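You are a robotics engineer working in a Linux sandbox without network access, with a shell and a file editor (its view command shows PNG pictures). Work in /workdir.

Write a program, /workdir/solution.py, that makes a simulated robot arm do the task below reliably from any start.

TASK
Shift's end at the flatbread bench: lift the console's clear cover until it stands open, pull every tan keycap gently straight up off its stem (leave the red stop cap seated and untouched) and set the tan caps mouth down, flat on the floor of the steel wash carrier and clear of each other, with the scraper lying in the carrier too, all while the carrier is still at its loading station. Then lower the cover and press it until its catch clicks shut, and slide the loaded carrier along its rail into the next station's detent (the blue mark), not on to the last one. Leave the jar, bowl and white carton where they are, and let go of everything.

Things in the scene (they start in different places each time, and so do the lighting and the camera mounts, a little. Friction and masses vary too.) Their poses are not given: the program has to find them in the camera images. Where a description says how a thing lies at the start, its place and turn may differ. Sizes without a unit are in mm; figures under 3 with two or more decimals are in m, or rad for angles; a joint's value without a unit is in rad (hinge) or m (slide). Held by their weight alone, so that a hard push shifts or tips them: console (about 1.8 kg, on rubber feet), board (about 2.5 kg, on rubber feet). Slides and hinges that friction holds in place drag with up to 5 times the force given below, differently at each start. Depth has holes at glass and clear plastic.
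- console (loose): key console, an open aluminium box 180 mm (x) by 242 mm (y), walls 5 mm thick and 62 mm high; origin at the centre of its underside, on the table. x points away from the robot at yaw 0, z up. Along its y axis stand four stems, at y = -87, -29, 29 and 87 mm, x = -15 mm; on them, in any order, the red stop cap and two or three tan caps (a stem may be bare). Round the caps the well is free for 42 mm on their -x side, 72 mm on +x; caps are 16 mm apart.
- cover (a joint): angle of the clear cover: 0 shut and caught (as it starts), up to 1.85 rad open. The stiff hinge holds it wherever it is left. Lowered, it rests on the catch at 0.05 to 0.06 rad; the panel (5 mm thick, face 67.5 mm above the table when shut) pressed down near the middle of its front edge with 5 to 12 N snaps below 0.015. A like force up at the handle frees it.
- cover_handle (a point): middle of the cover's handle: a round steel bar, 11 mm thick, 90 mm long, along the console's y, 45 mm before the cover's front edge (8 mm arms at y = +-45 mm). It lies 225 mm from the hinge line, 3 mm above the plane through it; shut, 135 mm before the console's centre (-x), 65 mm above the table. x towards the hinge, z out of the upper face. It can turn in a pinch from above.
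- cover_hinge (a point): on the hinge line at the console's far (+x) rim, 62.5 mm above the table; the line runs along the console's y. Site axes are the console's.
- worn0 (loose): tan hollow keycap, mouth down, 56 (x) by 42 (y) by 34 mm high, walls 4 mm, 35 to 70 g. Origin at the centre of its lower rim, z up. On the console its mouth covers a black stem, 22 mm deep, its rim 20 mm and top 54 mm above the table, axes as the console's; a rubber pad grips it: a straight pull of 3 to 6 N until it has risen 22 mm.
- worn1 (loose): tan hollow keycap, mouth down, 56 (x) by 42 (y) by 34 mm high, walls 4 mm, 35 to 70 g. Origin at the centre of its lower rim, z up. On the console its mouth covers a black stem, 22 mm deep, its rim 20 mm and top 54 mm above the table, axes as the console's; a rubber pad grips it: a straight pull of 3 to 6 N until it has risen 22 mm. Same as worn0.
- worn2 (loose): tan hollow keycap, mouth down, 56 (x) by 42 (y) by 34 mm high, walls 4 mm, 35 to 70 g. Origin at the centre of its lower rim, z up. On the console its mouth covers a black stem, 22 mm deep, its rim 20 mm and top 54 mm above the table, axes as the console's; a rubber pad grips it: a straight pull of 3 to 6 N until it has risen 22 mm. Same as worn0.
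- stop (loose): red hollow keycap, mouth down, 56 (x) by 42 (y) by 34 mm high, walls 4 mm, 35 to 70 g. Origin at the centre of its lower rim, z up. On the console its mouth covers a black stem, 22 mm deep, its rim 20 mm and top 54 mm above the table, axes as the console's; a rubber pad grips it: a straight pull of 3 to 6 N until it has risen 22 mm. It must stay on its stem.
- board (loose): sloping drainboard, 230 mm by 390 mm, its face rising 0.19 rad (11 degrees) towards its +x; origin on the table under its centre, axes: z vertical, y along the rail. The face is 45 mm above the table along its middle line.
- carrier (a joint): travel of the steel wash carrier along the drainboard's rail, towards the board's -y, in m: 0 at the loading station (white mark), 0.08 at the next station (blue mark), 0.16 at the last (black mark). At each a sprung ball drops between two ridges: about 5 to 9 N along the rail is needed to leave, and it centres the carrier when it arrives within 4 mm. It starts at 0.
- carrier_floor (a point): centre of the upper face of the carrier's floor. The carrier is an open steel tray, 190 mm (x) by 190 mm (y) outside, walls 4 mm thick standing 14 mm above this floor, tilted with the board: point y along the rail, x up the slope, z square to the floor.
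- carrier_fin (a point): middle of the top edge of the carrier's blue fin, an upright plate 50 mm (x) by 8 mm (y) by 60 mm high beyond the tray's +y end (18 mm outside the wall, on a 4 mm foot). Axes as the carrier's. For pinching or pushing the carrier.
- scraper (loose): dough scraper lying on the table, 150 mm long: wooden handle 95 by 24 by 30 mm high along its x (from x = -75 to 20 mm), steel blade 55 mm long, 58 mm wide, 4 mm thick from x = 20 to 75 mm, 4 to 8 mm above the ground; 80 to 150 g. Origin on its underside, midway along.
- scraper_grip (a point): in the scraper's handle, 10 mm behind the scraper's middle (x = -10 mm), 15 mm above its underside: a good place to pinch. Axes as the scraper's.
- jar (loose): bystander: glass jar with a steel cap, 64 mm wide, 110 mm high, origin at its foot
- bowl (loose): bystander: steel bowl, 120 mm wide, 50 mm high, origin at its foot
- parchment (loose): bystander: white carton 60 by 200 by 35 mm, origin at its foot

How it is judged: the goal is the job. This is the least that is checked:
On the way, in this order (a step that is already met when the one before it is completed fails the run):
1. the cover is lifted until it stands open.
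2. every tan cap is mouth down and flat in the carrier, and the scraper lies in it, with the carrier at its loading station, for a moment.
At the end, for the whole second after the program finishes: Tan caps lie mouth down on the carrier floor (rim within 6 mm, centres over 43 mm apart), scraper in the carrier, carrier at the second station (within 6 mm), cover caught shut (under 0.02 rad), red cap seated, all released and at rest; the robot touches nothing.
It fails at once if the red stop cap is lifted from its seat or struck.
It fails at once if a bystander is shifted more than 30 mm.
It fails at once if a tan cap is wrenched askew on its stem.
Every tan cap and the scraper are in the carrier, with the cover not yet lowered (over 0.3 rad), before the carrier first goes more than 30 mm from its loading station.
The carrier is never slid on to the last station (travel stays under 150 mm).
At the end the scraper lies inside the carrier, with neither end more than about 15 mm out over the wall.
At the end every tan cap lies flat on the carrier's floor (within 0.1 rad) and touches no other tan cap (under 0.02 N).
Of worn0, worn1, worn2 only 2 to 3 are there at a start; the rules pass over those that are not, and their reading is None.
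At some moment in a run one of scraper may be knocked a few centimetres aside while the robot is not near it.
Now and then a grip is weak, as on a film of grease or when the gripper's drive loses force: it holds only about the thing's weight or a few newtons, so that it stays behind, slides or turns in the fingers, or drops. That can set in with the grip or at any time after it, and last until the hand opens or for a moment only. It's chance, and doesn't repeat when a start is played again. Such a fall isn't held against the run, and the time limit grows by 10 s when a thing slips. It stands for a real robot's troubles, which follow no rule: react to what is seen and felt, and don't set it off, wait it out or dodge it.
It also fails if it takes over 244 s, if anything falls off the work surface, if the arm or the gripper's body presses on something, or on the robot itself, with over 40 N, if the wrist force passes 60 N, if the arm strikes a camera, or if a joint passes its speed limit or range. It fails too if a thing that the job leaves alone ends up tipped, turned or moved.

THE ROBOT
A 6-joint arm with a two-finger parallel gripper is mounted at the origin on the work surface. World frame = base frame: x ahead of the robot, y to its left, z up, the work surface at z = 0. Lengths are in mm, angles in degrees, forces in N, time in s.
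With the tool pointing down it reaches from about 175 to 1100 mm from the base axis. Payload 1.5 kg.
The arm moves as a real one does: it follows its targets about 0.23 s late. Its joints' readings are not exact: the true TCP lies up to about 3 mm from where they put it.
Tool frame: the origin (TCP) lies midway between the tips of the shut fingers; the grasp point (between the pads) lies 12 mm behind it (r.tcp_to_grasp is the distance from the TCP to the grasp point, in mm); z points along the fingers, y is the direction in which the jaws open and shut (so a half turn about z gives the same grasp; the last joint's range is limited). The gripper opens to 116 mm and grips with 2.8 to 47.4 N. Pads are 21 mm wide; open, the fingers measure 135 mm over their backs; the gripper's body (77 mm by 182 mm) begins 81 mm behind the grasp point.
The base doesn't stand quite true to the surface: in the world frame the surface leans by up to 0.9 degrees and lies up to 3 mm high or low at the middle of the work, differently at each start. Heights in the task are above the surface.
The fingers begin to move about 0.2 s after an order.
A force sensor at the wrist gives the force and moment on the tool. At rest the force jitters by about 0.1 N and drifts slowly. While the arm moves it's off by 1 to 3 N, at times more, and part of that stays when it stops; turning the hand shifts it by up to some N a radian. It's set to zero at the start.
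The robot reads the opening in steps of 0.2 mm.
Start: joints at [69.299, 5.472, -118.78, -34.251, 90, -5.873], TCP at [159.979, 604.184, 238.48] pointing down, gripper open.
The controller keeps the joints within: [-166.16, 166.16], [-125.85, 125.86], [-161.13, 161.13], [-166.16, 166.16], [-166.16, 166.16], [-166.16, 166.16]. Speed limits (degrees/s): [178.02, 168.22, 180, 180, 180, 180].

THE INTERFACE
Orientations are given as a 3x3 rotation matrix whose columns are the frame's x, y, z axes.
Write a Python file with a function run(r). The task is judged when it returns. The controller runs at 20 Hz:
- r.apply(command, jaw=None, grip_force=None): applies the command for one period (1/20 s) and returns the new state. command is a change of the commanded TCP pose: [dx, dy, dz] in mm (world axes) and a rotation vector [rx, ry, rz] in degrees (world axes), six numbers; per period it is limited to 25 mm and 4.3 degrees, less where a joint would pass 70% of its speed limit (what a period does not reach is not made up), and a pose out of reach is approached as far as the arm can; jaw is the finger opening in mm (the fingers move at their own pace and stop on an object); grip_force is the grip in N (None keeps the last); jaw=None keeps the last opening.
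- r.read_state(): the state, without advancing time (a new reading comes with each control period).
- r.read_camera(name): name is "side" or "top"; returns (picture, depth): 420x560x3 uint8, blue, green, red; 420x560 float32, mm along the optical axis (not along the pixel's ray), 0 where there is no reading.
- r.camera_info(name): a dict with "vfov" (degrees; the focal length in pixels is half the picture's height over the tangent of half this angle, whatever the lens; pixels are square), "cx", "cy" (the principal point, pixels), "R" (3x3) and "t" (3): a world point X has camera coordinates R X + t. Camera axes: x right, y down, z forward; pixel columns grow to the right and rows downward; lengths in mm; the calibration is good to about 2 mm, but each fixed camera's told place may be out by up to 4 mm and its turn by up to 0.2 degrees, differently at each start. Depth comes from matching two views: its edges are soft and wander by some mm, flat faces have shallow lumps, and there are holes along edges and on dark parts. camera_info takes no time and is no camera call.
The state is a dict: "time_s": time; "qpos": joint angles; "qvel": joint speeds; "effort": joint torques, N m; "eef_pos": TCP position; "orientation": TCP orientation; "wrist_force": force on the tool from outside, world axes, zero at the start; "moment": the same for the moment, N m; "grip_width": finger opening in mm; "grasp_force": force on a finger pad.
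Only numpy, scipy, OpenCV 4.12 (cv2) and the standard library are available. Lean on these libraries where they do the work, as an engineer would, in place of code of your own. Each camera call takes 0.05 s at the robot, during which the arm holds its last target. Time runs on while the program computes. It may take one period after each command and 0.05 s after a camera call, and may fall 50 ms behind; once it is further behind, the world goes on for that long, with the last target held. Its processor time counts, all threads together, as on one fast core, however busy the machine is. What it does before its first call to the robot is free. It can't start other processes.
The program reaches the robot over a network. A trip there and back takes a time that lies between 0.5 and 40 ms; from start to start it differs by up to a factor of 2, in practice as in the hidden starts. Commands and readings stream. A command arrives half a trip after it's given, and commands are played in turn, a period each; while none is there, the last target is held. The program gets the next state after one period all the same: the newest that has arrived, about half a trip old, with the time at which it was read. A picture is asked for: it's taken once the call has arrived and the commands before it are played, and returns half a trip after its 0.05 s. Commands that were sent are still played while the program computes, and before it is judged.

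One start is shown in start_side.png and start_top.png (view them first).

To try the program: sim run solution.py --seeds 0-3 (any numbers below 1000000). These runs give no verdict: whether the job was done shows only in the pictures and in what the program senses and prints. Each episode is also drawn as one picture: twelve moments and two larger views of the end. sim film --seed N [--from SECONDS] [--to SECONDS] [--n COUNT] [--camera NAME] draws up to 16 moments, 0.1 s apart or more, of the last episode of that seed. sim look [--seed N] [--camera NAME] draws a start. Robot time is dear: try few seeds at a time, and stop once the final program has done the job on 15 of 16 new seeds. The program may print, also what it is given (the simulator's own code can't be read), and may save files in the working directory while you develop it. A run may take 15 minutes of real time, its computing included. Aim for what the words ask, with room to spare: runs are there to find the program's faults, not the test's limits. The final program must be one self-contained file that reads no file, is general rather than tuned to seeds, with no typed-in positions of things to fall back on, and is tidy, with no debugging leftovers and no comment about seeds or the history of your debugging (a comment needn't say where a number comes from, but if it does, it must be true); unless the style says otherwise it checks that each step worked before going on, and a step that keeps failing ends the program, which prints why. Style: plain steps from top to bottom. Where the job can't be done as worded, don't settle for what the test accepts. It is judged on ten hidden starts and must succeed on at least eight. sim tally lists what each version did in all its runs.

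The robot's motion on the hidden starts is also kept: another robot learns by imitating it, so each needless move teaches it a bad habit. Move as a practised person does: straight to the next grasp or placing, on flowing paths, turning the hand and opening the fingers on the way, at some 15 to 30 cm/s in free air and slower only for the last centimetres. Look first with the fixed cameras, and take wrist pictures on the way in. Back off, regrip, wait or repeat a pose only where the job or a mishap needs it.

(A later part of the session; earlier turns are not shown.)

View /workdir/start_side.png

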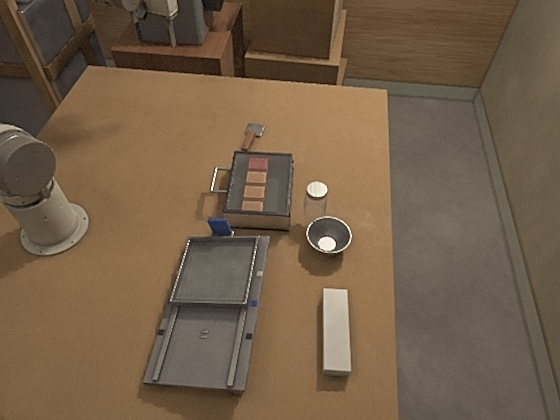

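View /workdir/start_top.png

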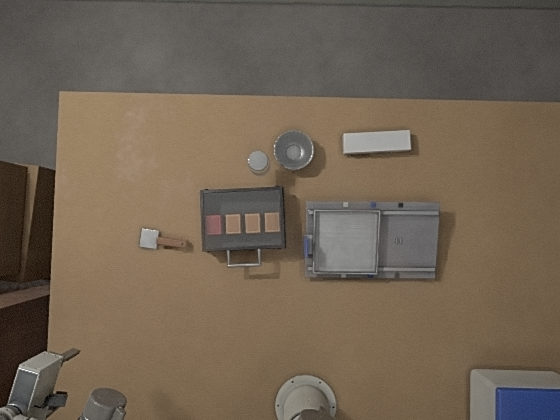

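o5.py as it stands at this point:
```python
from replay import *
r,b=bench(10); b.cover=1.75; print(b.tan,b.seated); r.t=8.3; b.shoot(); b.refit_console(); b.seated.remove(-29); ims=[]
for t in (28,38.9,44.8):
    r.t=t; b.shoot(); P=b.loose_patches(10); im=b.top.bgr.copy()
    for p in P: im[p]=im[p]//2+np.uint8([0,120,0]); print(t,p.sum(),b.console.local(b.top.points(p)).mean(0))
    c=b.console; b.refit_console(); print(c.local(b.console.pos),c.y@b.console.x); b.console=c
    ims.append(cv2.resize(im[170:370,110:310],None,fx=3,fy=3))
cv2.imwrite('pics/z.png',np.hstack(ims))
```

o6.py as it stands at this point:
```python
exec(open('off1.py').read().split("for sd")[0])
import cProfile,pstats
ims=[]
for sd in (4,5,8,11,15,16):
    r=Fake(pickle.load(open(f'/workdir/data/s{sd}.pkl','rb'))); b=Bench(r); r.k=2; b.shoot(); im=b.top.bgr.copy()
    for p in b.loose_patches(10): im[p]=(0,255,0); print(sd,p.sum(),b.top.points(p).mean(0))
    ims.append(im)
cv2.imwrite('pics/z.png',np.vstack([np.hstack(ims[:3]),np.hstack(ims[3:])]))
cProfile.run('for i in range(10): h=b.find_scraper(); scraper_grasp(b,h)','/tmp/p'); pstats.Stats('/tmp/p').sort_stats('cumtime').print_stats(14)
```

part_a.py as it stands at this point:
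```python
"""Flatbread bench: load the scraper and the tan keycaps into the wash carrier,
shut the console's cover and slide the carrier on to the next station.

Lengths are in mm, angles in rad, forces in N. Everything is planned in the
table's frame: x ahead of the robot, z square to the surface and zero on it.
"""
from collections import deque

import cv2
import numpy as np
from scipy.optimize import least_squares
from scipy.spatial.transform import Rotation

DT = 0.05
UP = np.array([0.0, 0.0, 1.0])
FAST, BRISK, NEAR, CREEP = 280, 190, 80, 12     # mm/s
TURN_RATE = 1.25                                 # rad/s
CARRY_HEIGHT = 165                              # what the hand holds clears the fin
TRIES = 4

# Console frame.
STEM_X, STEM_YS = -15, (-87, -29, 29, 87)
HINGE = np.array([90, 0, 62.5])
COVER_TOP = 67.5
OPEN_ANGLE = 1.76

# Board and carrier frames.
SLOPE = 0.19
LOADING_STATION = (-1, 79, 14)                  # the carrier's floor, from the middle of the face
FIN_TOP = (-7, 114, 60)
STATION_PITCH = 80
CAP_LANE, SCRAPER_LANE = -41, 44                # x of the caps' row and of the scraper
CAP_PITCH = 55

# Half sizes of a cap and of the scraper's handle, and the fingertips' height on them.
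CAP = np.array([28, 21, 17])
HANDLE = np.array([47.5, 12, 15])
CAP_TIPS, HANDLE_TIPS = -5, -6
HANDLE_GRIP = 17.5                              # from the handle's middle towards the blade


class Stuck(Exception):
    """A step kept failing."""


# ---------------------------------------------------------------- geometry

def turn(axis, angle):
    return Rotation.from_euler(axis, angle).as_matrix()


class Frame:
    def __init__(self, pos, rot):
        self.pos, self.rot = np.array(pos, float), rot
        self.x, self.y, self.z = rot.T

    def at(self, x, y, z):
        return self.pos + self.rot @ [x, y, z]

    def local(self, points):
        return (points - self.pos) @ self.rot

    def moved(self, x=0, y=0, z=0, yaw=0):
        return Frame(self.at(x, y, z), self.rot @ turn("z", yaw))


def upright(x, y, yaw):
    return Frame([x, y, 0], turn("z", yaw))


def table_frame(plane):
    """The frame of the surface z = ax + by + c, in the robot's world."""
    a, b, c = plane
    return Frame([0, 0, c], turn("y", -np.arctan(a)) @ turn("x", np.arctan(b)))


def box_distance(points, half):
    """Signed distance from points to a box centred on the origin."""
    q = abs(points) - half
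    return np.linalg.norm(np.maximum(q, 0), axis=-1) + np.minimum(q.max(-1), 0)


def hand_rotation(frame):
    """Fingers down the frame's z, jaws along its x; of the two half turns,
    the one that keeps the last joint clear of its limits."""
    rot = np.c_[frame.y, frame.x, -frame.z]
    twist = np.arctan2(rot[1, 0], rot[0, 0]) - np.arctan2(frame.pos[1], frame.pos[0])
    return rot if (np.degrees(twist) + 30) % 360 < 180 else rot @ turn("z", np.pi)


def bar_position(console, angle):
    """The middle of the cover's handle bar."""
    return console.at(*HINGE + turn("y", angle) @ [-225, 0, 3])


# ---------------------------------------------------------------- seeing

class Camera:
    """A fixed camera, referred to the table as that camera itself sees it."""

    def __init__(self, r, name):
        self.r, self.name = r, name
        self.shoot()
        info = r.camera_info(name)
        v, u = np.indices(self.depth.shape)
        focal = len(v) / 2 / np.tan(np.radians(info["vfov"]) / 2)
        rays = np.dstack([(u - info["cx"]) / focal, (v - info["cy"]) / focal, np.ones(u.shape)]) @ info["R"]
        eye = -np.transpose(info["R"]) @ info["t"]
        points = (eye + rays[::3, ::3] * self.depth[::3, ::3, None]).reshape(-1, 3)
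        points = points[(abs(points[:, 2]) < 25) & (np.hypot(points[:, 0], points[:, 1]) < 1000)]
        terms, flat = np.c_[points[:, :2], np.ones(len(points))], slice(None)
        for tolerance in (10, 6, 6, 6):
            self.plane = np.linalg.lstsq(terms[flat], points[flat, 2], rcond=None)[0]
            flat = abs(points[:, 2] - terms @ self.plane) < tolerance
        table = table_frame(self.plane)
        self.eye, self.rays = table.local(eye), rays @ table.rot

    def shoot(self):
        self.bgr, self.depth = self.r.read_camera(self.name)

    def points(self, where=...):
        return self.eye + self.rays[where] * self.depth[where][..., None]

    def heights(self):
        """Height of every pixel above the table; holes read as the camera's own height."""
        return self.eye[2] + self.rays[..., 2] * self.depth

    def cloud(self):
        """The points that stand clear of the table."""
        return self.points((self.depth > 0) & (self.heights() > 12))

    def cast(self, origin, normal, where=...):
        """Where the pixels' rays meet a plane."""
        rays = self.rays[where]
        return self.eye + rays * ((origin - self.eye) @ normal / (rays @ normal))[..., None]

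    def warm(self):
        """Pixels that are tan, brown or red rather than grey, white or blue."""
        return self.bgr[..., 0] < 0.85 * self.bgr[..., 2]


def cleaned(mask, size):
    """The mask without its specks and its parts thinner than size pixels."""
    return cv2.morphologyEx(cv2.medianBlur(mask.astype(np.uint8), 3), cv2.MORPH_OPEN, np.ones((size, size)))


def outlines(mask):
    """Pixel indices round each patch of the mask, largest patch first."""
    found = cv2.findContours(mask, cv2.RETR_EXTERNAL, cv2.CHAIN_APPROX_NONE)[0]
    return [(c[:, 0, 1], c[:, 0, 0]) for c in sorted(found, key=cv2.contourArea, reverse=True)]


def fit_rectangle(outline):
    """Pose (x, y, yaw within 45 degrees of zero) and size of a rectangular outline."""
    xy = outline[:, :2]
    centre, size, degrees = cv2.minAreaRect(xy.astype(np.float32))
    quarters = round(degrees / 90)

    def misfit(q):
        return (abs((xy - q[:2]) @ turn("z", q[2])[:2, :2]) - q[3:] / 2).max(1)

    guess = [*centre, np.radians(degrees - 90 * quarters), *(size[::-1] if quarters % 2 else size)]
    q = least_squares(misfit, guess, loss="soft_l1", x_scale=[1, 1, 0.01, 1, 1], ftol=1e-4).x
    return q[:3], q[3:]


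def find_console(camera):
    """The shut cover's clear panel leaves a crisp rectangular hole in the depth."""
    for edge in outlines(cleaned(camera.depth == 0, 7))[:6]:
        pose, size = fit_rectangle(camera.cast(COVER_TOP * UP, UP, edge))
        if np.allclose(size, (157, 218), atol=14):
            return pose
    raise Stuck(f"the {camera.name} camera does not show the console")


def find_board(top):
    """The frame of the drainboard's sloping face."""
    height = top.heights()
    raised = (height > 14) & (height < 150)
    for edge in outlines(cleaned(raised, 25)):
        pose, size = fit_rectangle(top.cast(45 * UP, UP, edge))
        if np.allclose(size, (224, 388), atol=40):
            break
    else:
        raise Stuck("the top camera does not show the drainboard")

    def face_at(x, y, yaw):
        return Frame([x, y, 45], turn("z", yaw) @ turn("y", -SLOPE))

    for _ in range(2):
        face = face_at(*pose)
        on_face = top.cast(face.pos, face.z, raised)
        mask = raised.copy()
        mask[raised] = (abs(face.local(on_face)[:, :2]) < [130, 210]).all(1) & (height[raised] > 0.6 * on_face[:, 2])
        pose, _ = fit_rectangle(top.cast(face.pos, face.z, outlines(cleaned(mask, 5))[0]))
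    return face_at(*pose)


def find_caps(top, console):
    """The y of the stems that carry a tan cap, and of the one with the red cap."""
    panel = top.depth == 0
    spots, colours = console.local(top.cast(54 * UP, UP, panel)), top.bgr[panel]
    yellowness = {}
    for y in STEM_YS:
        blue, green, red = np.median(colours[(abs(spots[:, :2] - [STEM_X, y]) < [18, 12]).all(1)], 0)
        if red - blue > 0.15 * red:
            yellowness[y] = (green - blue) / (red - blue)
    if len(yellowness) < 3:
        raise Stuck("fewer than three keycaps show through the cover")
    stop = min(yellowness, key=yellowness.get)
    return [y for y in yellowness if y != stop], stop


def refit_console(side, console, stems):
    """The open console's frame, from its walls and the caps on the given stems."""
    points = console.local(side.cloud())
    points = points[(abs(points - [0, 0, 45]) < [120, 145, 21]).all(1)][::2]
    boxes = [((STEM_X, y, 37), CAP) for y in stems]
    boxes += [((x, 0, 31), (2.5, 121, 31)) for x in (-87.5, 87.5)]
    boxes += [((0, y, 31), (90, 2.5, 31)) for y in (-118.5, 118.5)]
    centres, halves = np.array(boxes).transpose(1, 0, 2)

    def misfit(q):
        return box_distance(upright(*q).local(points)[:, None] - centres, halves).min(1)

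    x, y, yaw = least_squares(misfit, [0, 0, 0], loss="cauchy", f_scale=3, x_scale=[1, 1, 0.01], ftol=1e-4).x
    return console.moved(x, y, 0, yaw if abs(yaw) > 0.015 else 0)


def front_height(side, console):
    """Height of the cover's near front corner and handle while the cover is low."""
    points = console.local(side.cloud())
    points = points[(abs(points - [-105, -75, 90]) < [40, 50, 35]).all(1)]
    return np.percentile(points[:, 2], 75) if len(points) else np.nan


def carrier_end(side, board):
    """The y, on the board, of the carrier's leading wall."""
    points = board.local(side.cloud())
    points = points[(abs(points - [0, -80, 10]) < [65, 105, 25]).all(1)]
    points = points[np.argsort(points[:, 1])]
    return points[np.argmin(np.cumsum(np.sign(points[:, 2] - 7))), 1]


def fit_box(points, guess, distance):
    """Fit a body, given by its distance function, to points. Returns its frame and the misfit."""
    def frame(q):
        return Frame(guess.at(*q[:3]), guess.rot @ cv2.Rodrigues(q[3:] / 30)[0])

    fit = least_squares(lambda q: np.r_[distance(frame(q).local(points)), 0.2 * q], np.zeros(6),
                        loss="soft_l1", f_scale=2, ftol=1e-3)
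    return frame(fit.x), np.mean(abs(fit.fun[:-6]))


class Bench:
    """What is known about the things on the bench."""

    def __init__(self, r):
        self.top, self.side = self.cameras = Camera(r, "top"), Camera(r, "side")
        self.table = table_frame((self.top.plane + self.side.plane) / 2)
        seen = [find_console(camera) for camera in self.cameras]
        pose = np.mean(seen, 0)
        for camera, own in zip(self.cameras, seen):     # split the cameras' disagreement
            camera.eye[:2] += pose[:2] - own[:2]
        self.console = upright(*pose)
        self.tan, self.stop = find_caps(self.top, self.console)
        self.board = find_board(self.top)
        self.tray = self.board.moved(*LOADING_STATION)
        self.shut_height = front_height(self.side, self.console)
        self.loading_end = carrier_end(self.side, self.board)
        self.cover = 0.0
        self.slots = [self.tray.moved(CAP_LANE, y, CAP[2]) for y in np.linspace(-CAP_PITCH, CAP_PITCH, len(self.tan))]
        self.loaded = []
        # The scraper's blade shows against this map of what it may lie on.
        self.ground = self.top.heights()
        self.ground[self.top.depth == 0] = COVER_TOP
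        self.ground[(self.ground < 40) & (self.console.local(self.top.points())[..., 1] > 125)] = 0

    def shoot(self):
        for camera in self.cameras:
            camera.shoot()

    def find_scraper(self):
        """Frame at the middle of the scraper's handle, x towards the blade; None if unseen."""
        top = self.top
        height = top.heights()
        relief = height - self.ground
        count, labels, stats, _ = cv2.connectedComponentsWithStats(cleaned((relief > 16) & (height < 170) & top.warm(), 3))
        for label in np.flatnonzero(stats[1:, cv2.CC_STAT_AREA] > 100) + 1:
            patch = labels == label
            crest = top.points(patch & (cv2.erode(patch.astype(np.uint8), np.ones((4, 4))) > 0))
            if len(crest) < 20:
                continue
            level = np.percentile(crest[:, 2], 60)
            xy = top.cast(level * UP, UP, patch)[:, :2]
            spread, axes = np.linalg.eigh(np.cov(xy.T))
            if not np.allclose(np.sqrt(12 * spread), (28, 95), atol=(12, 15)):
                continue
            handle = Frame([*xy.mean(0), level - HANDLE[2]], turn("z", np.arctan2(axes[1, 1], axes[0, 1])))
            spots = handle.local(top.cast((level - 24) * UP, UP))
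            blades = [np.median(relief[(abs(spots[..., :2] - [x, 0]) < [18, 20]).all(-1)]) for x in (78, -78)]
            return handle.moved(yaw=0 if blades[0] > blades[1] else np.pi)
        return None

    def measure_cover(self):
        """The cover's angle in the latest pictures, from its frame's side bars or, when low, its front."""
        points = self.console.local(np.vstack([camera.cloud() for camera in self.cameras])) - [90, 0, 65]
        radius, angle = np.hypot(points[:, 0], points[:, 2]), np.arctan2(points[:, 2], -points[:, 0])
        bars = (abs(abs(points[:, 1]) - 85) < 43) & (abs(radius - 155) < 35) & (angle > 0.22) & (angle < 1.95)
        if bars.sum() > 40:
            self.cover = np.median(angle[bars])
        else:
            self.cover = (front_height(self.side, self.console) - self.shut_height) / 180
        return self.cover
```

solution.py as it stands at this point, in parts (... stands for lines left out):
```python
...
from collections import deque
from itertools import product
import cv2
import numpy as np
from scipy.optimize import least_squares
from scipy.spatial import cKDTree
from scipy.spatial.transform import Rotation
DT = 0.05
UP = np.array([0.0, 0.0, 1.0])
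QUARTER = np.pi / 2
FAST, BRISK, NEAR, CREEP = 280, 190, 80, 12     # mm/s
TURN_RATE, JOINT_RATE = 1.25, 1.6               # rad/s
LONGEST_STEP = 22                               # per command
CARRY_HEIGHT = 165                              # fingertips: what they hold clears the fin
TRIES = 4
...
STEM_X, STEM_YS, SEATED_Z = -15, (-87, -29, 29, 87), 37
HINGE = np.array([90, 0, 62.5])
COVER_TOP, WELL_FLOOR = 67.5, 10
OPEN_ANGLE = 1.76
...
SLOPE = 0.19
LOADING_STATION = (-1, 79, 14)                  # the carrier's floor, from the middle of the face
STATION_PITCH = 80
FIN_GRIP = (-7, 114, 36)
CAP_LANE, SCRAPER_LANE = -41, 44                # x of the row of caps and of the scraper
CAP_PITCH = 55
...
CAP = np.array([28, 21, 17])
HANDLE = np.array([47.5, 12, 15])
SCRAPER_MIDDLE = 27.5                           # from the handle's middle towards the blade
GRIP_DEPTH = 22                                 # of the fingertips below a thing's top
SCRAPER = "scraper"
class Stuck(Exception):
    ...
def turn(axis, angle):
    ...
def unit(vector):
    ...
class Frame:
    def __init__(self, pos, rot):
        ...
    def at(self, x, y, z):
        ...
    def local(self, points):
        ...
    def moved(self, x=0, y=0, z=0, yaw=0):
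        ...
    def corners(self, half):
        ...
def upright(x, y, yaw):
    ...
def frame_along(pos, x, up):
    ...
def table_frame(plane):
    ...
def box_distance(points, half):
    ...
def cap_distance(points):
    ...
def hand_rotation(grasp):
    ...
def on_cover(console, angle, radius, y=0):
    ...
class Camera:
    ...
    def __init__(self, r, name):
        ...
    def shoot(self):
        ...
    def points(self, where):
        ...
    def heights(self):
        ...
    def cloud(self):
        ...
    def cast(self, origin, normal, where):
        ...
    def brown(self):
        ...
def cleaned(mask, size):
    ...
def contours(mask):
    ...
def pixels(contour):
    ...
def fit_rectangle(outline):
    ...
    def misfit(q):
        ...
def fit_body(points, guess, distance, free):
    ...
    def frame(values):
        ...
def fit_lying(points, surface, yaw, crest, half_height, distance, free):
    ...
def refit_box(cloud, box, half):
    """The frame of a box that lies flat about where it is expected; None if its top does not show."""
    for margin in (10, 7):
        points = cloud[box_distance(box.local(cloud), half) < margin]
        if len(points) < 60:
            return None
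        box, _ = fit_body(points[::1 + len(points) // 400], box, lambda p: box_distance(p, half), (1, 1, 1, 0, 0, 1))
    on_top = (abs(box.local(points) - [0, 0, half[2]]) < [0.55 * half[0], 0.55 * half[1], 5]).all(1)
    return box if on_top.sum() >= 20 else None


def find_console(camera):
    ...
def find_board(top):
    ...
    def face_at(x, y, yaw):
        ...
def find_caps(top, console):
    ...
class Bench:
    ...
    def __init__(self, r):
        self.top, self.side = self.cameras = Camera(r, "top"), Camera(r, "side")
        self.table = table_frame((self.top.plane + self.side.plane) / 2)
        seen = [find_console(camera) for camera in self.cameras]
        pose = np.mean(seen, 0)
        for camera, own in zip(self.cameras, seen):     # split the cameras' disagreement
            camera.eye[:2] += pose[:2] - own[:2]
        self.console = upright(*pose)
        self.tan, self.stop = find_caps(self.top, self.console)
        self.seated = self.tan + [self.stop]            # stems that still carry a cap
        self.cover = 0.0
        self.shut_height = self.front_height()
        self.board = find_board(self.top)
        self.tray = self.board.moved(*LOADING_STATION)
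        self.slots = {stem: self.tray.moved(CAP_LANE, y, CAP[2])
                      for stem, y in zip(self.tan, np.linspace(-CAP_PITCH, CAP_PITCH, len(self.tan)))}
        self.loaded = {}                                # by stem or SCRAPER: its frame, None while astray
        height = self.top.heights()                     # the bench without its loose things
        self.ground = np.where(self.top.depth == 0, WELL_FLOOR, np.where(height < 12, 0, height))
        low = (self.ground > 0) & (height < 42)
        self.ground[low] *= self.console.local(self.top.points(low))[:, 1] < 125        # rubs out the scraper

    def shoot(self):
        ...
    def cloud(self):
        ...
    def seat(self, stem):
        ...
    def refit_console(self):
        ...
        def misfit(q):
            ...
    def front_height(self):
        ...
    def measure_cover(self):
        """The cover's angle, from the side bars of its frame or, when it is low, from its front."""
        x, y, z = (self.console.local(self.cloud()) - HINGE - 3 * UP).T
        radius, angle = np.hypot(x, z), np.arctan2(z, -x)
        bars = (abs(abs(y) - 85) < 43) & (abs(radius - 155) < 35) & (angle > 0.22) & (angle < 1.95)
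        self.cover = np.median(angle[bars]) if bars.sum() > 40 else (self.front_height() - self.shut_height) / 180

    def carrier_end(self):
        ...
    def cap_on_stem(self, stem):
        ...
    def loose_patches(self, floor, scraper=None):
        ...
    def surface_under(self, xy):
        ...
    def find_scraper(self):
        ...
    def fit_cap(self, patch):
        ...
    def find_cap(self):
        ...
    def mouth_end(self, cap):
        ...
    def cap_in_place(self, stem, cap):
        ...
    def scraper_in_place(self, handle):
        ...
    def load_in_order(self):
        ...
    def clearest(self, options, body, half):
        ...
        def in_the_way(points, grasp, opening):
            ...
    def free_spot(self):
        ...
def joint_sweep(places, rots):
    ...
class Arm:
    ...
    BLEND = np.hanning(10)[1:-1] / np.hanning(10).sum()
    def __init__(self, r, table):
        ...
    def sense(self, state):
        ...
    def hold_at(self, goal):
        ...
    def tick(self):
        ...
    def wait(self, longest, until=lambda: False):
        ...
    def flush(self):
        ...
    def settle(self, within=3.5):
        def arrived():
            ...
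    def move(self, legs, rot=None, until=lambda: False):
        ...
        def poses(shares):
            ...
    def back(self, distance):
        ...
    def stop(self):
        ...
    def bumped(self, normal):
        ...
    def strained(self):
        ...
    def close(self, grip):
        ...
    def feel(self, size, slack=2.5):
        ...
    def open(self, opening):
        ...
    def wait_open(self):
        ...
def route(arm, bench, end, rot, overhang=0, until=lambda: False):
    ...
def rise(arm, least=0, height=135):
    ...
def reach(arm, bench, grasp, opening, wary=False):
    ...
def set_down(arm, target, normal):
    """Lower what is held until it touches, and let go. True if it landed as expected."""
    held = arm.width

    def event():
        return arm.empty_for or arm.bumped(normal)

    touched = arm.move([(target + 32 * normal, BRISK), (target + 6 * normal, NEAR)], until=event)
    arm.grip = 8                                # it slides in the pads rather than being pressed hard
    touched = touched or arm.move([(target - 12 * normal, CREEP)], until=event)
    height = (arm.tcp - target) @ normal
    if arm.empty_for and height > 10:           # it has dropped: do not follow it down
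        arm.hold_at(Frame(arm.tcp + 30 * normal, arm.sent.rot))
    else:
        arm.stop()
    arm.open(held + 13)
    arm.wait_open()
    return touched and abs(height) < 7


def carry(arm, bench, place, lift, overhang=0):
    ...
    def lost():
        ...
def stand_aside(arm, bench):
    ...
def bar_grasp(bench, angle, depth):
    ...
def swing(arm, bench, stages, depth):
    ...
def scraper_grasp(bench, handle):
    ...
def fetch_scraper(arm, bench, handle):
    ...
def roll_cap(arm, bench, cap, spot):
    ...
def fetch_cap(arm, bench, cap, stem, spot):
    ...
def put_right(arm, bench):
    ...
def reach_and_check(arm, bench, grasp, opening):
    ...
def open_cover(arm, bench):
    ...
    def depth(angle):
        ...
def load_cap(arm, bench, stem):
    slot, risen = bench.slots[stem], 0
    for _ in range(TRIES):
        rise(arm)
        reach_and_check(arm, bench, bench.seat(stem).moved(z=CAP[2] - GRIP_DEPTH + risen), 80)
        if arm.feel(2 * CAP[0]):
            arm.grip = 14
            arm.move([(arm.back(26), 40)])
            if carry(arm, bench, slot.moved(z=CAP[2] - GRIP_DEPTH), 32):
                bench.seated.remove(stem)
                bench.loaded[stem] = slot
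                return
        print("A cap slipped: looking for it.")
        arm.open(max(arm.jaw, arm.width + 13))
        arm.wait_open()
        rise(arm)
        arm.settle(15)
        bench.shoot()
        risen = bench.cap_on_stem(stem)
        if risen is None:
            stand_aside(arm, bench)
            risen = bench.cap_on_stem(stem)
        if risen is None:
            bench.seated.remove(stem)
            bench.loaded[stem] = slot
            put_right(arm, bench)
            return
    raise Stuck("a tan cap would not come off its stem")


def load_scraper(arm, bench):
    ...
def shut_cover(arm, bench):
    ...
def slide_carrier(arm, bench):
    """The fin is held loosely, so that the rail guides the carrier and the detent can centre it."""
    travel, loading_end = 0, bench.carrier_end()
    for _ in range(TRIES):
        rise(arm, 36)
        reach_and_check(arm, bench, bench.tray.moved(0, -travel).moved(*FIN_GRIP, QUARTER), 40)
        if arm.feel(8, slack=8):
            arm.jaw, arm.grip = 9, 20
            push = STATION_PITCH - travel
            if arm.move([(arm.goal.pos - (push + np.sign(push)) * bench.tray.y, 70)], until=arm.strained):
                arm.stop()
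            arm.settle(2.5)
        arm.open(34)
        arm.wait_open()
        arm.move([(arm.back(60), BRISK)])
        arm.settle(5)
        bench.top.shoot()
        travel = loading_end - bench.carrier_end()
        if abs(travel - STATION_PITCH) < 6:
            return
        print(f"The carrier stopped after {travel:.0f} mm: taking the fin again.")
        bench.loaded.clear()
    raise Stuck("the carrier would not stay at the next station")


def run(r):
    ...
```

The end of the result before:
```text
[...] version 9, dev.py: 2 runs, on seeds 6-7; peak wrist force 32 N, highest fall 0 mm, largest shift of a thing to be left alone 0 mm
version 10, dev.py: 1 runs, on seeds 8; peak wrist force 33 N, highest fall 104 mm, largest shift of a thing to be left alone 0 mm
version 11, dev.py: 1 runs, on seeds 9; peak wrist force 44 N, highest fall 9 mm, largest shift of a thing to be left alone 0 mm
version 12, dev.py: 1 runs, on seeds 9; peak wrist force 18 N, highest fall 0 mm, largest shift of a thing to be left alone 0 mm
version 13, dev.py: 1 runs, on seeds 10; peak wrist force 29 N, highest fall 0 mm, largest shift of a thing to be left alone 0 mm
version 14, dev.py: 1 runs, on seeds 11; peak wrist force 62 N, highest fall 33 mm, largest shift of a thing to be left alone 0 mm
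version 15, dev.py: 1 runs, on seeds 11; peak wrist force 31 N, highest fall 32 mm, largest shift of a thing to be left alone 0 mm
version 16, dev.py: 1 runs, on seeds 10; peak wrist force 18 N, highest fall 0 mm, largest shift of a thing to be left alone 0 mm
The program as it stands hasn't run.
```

```bash
cd /workdir && ls logs; cat replay.py | head -60; cat o4.py | head -40
```

```text
1.pkl
10.pkl
11.pkl
2.pkl
3.pkl
4.pkl
5.pkl
6.pkl
7.pkl
8.pkl
9.pkl
roll9.pkl
from lg import *
import sys
exec(open('solution.py').read())
class Fake:
    def __init__(s,d): s.d=d; s.t=0
    def camera_info(s,n): return s.d['info'][n]
    def read_camera(s,n):
        c=[x for x in s.d['S'] if x[1]==n]; return min(c,key=lambda x:abs(x[0]-s.t))[2]
def bench(sd):
    r=Fake(load(sd)); b=Bench(r); return r,b
def dd(b,f): return None if not f else '%s tilt%.2f yaw%.0f'%(np.round(b.tray.local(f.pos)).astype(int),np.arccos(min(1,f.z@b.tray.z)),np.degrees(np.arctan2(f.x@b.tray.y,f.x@b.tray.x)))
from replay import *
import replay
r,b=bench(sys.argv[1]); b.cover=1.75; b.console=b.console.moved(-3)
for y in sys.argv[2].split(','): b.seated.remove(int(y))
ims=[]
fb=replay.fit_lying; log=[]
def spy(p,*a):
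    o=fb(p,*a)
    if a[-1][3]: log.append((o,len(p),a[3]))
    return o
replay.fit_lying=spy
def proj(cam,P):
    info=r.d['info'][cam.name]; T=table_frame(cam.plane); off=cam.eye-T.local(-info['R'].T@info['t'])
    C=((P-off)@T.rot.T+T.pos)@info['R'].T+info['t']; return C[...,:2]/C[...,2:]*210/np.tan(np.radians(info['vfov']/2))+[info['cx'],info['cy']]
for t in map(float,sys.argv[3:]):
    r.t=t; b.shoot(); log.clear(); c=b.find_cap()
    print('t',t,log[0][1],c.pos,c.z)
    print('   ',['%.2f h%d tilt%.2f'%(m,h,np.arccos(min(1,f.z[2]))) for (f,m),n,h in sorted(log,key=lambda x:x[0][1])[:5]])
    col=[]
    for cam in b.cameras:
        u,v=proj(cam,c.pos).astype(int); col.append(cv2.resize(cam.bgr[v-20:v+20,u-20:u+20],None,fx=5,fy=5,interpolation=cv2.INTER_CUBIC))
        h=cam.heights()[v-20:v+20,u-20:u+20]-c.pos[2]+30; col.append(cv2.resize(cv2.applyColorMap(np.clip(h*4,0,255).astype(np.uint8),cv2.COLORMAP_TURBO),None,fx=5,fy=5,interpolation=0))
    ims.append(np.vstack(col))
cv2.imwrite('pics/z.png',np.hstack(ims))
```

```bash
cd /workdir && cat > o5.py <<'E'
from replay import *
import matplotlib; matplotlib.use('Agg'); import matplotlib.pyplot as plt
fig,ax=plt.subplots(5,2,figsize=(16,14))
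for i,sd in enumerate((5,6,7,8,11)):
    r,b=bench(sd)
    ts=[x[0] for x in r.d['S'] if x[1]=='top']
    print(sd,'eye',np.round(b.board.local(b.top.eye)),np.round(ts[-5:],1))
    for k,t in enumerate([0]+ts[-4:]):
        r.t=t; b.top.shoot(); print('   ',round(t,1),round(b.carrier_end(),1))
        if k in (0,4):
            seen=b.top.heights()>12; p=b.board.local(b.top.points(seen)); y=b.board.local(b.top.cast(b.board.at(0,0,28),b.board.z,seen))[:,1]
            e=b.carrier_end(); m=(abs(p[:,0])<70)&(abs(y-e)<45)
            ax[i,k//4].plot(y[m],p[m,2],'.',ms=2); ax[i,k//4].axvline(e); ax[i,k//4].set_ylim(-10,60); ax[i,k//4].grid()
plt.savefig('pics/z.png',dpi=70)
E
python3 o5.py
```

View /workdir/pics/z.png

```text
Traceback (most recent call last):
  File "/workdir/o5.py", line 2, in <module>
    import matplotlib; matplotlib.use('Agg'); import matplotlib.pyplot as plt
    ^^^^^^^^^^^^^^^^^
ModuleNotFoundError: No module named 'matplotlib'
```

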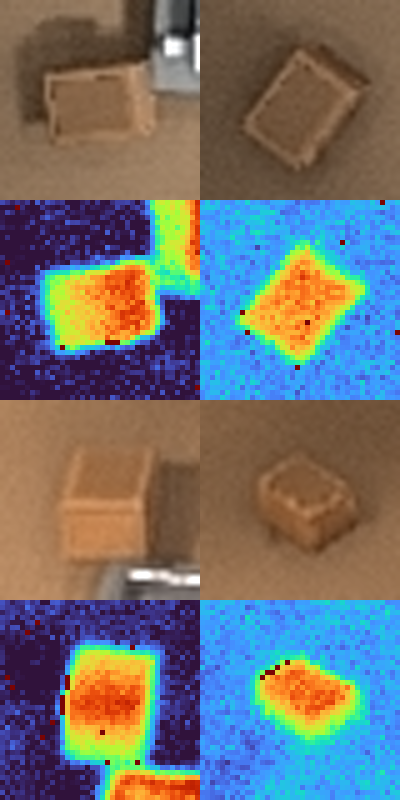

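```bash
cd /workdir && cat > o5.py <<'E'
from replay import *
rows=[]
for i,sd in enumerate((5,6,7,8,11)):
    r,b=bench(sd)
    ts=[x[0] for x in r.d['S'] if x[1]=='top']
    print(sd,'eye',np.round(b.board.local(b.top.eye)),np.round(ts[-5:],1))
    row=[]
    for k,t in enumerate([0]+ts[-4:]):
        r.t=t; b.top.shoot(); print('   ',round(t,1),round(b.carrier_end(),1))
        if k in (0,2,4):
            seen=b.top.heights()>12; p=b.board.local(b.top.points(seen)); y=b.board.local(b.top.cast(b.board.at(0,0,28),b.board.z,seen))[:,1]
            e=-16-(80 if k==4 else 0); m=(abs(p[:,0])<70)&(abs(y-e)<45)
            im=np.full((200,450,3),255,np.uint8)
            for yy,zz in zip(y[m],p[m,2]): cv2.circle(im,(int((yy-e+45)*5),int(170-zz*3)),1,(200,0,0),-1)
            x=int((b.carrier_end()-e+45)*5); cv2.line(im,(x,0),(x,200),(0,0,255)); cv2.line(im,(225,0),(225,200),(0,150,0)); cv2.line(im,(0,146),(450,146),(0,0,0))
            row.append(im)
    rows.append(np.hstack(row))
cv2.imwrite('pics/z.png',np.vstack(rows))
E
python3 o5.py
```

View /workdir/pics/z.png

```text
5 eye [ 278.  282. 1172.] [26.7 34.8 42.8 49.6 56.8]
    0 -15.7
    34.8 -16.1
    42.8 -16.2
    49.5 -18.8
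    56.8 -98.6
6 eye [  95.  238. 1204.] [33.2 43.5 49.8 52.3 56.1]
    0 -16.1
    43.5 -16.7
    49.8 -17.0
    52.3 -16.1
    56.1 -100.1
7 eye [  34.  302. 1204.] [46.1 52.5 55.5 57.7 71.9]
    0 -17.0
    52.5 -19.0
    55.5 -19.2
    57.7 -18.8
    71.9 -99.7
8 eye [ 171.  411. 1188.] [72.4 78.8 81.4 84.1 89.7]
    0 -20.2
    78.8 -19.9
    81.5 -20.4
    84.1 -22.0
    89.7 -101.2
11 eye [ 257.  348. 1187.] [64.1 65.5 68.9 71.4 75.4]
    0 -18.7
    65.5 -18.7
    68.9 -18.7
    71.4 -17.8
    75.4 -102.6
```

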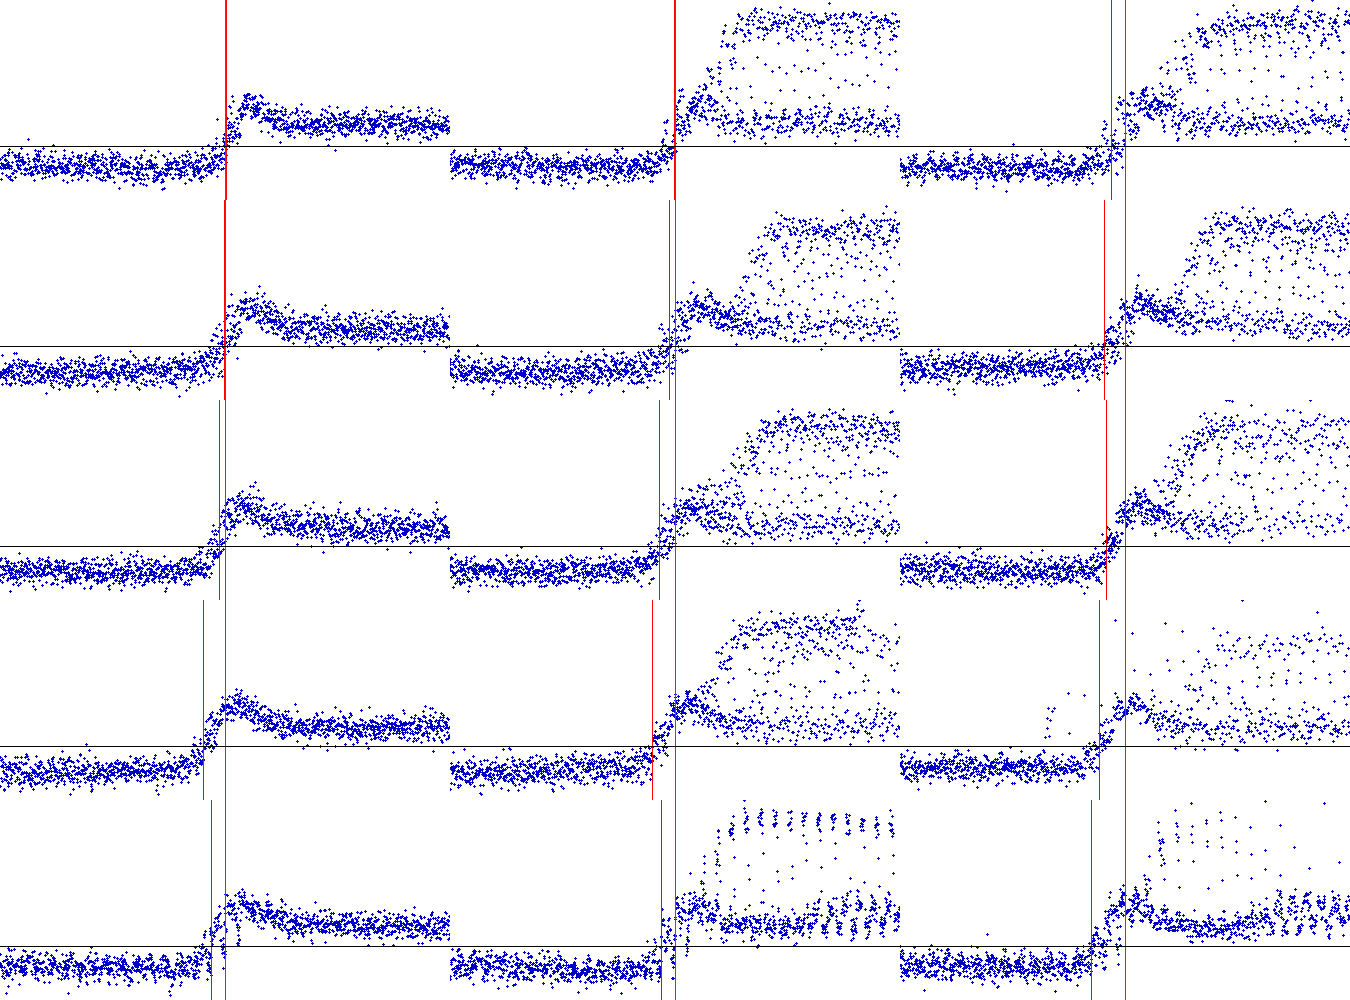

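```bash
cd /workdir && python3 - <<'E'
s=open('solution.py').read()
def rep(a,b):
    global s
    assert s.count(a)==1,a
    s=s.replace(a,b)
rep("arm.move([(target - 12 * normal, CREEP)], until=event)","arm.move([(target - 16 * normal, CREEP)], until=event)")
rep("return touched and abs(height) < 7","return touched and abs(height) < 8")
rep("if abs(travel - STATION_PITCH) < 6:","if abs(travel - STATION_PITCH) < 7:")
rep("""        box, _ = fit_body(points[::1 + len(points) // 400], box, lambda p: box_distance(p, half), (1, 1, 1, 0, 0, 1))
""","""        sample = points[::1 + len(points) // 400]
        box, _ = fit_body(sample, box, lambda p: box_distance(p, half), (1, 1, 1, 0, 0, 1))
""")
rep("""        height = self.top.heights()                     # the bench without its loose things
        self.ground = np.where(self.top.depth == 0, WELL_FLOOR, np.where(height < 12, 0, height))
        low = (self.ground > 0) & (height < 42)
        self.ground[low] *= self.console.local(self.top.points(low))[:, 1] < 125        # rubs out the scraper
""","""        self.ground = self.bare_heights()

    def bare_heights(self):
        \"\"\"The top camera's height picture without the caps and the scraper, which lies left of the console.\"\"\"
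        height = self.top.heights()
        ground = np.where(self.top.depth == 0, WELL_FLOOR, np.where(height < 12, 0, height))
        low = (ground > 0) & (height < 42)
        ground[low] *= self.console.local(self.top.points(low))[:, 1] < 125
        return ground
""")
rep("""        self.cover = np.median(angle[bars]) if bars.sum() > 40 else (self.front_height() - self.shut_height) / 180
""","""        if bars.sum() > 40:
            self.cover = np.median(angle[bars])
        else:
            self.cover = max((self.front_height() - self.shut_height) / 180, 0)
""")
rep('print("A cap slipped: looking for it.")','print("A cap did not arrive as it should: looking for it.")')
open('solution.py','w').write(s)
E
awk 'length>120' solution.py; cat > o6.py <<'E'
import pickle,glob,numpy as np
exec(open('solution.py').read())
print(open('off1.py').read()[:1500])
E
python3 o6.py
```

```text
import pickle,sys,time
exec(open('/workdir/solution.py').read())
np.set_printoptions(precision=2,suppress=True,linewidth=200)
class Fake:
    def __init__(s,d): s.d=d; s.k=0
    def camera_info(s,n): return s.d[n+'_info']
    def read_camera(s,n): return s.d[n][s.k]
for sd in range(20):
    r=Fake(pickle.load(open(f'/workdir/data/s{sd}.pkl','rb'))); b=Bench(r); b.cover=1.76; o=[]
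    for r.k in range(3):
        b.shoot(); t=time.process_time(); h=b.find_scraper(); g=scraper_grasp(b,h); t=time.process_time()-t
        o.append('%s %4.0f %s'%(b.console.local(h.pos)[:2].round(),np.degrees(np.arctan2(h.x[1],h.x[0])),(int(round(h.local(g[0].pos)[0])),g[1],bool(g[2]))))
    print(sd,*o,[int(p.sum()) for p in b.loose_patches(10)],'%.3f'%t)
```

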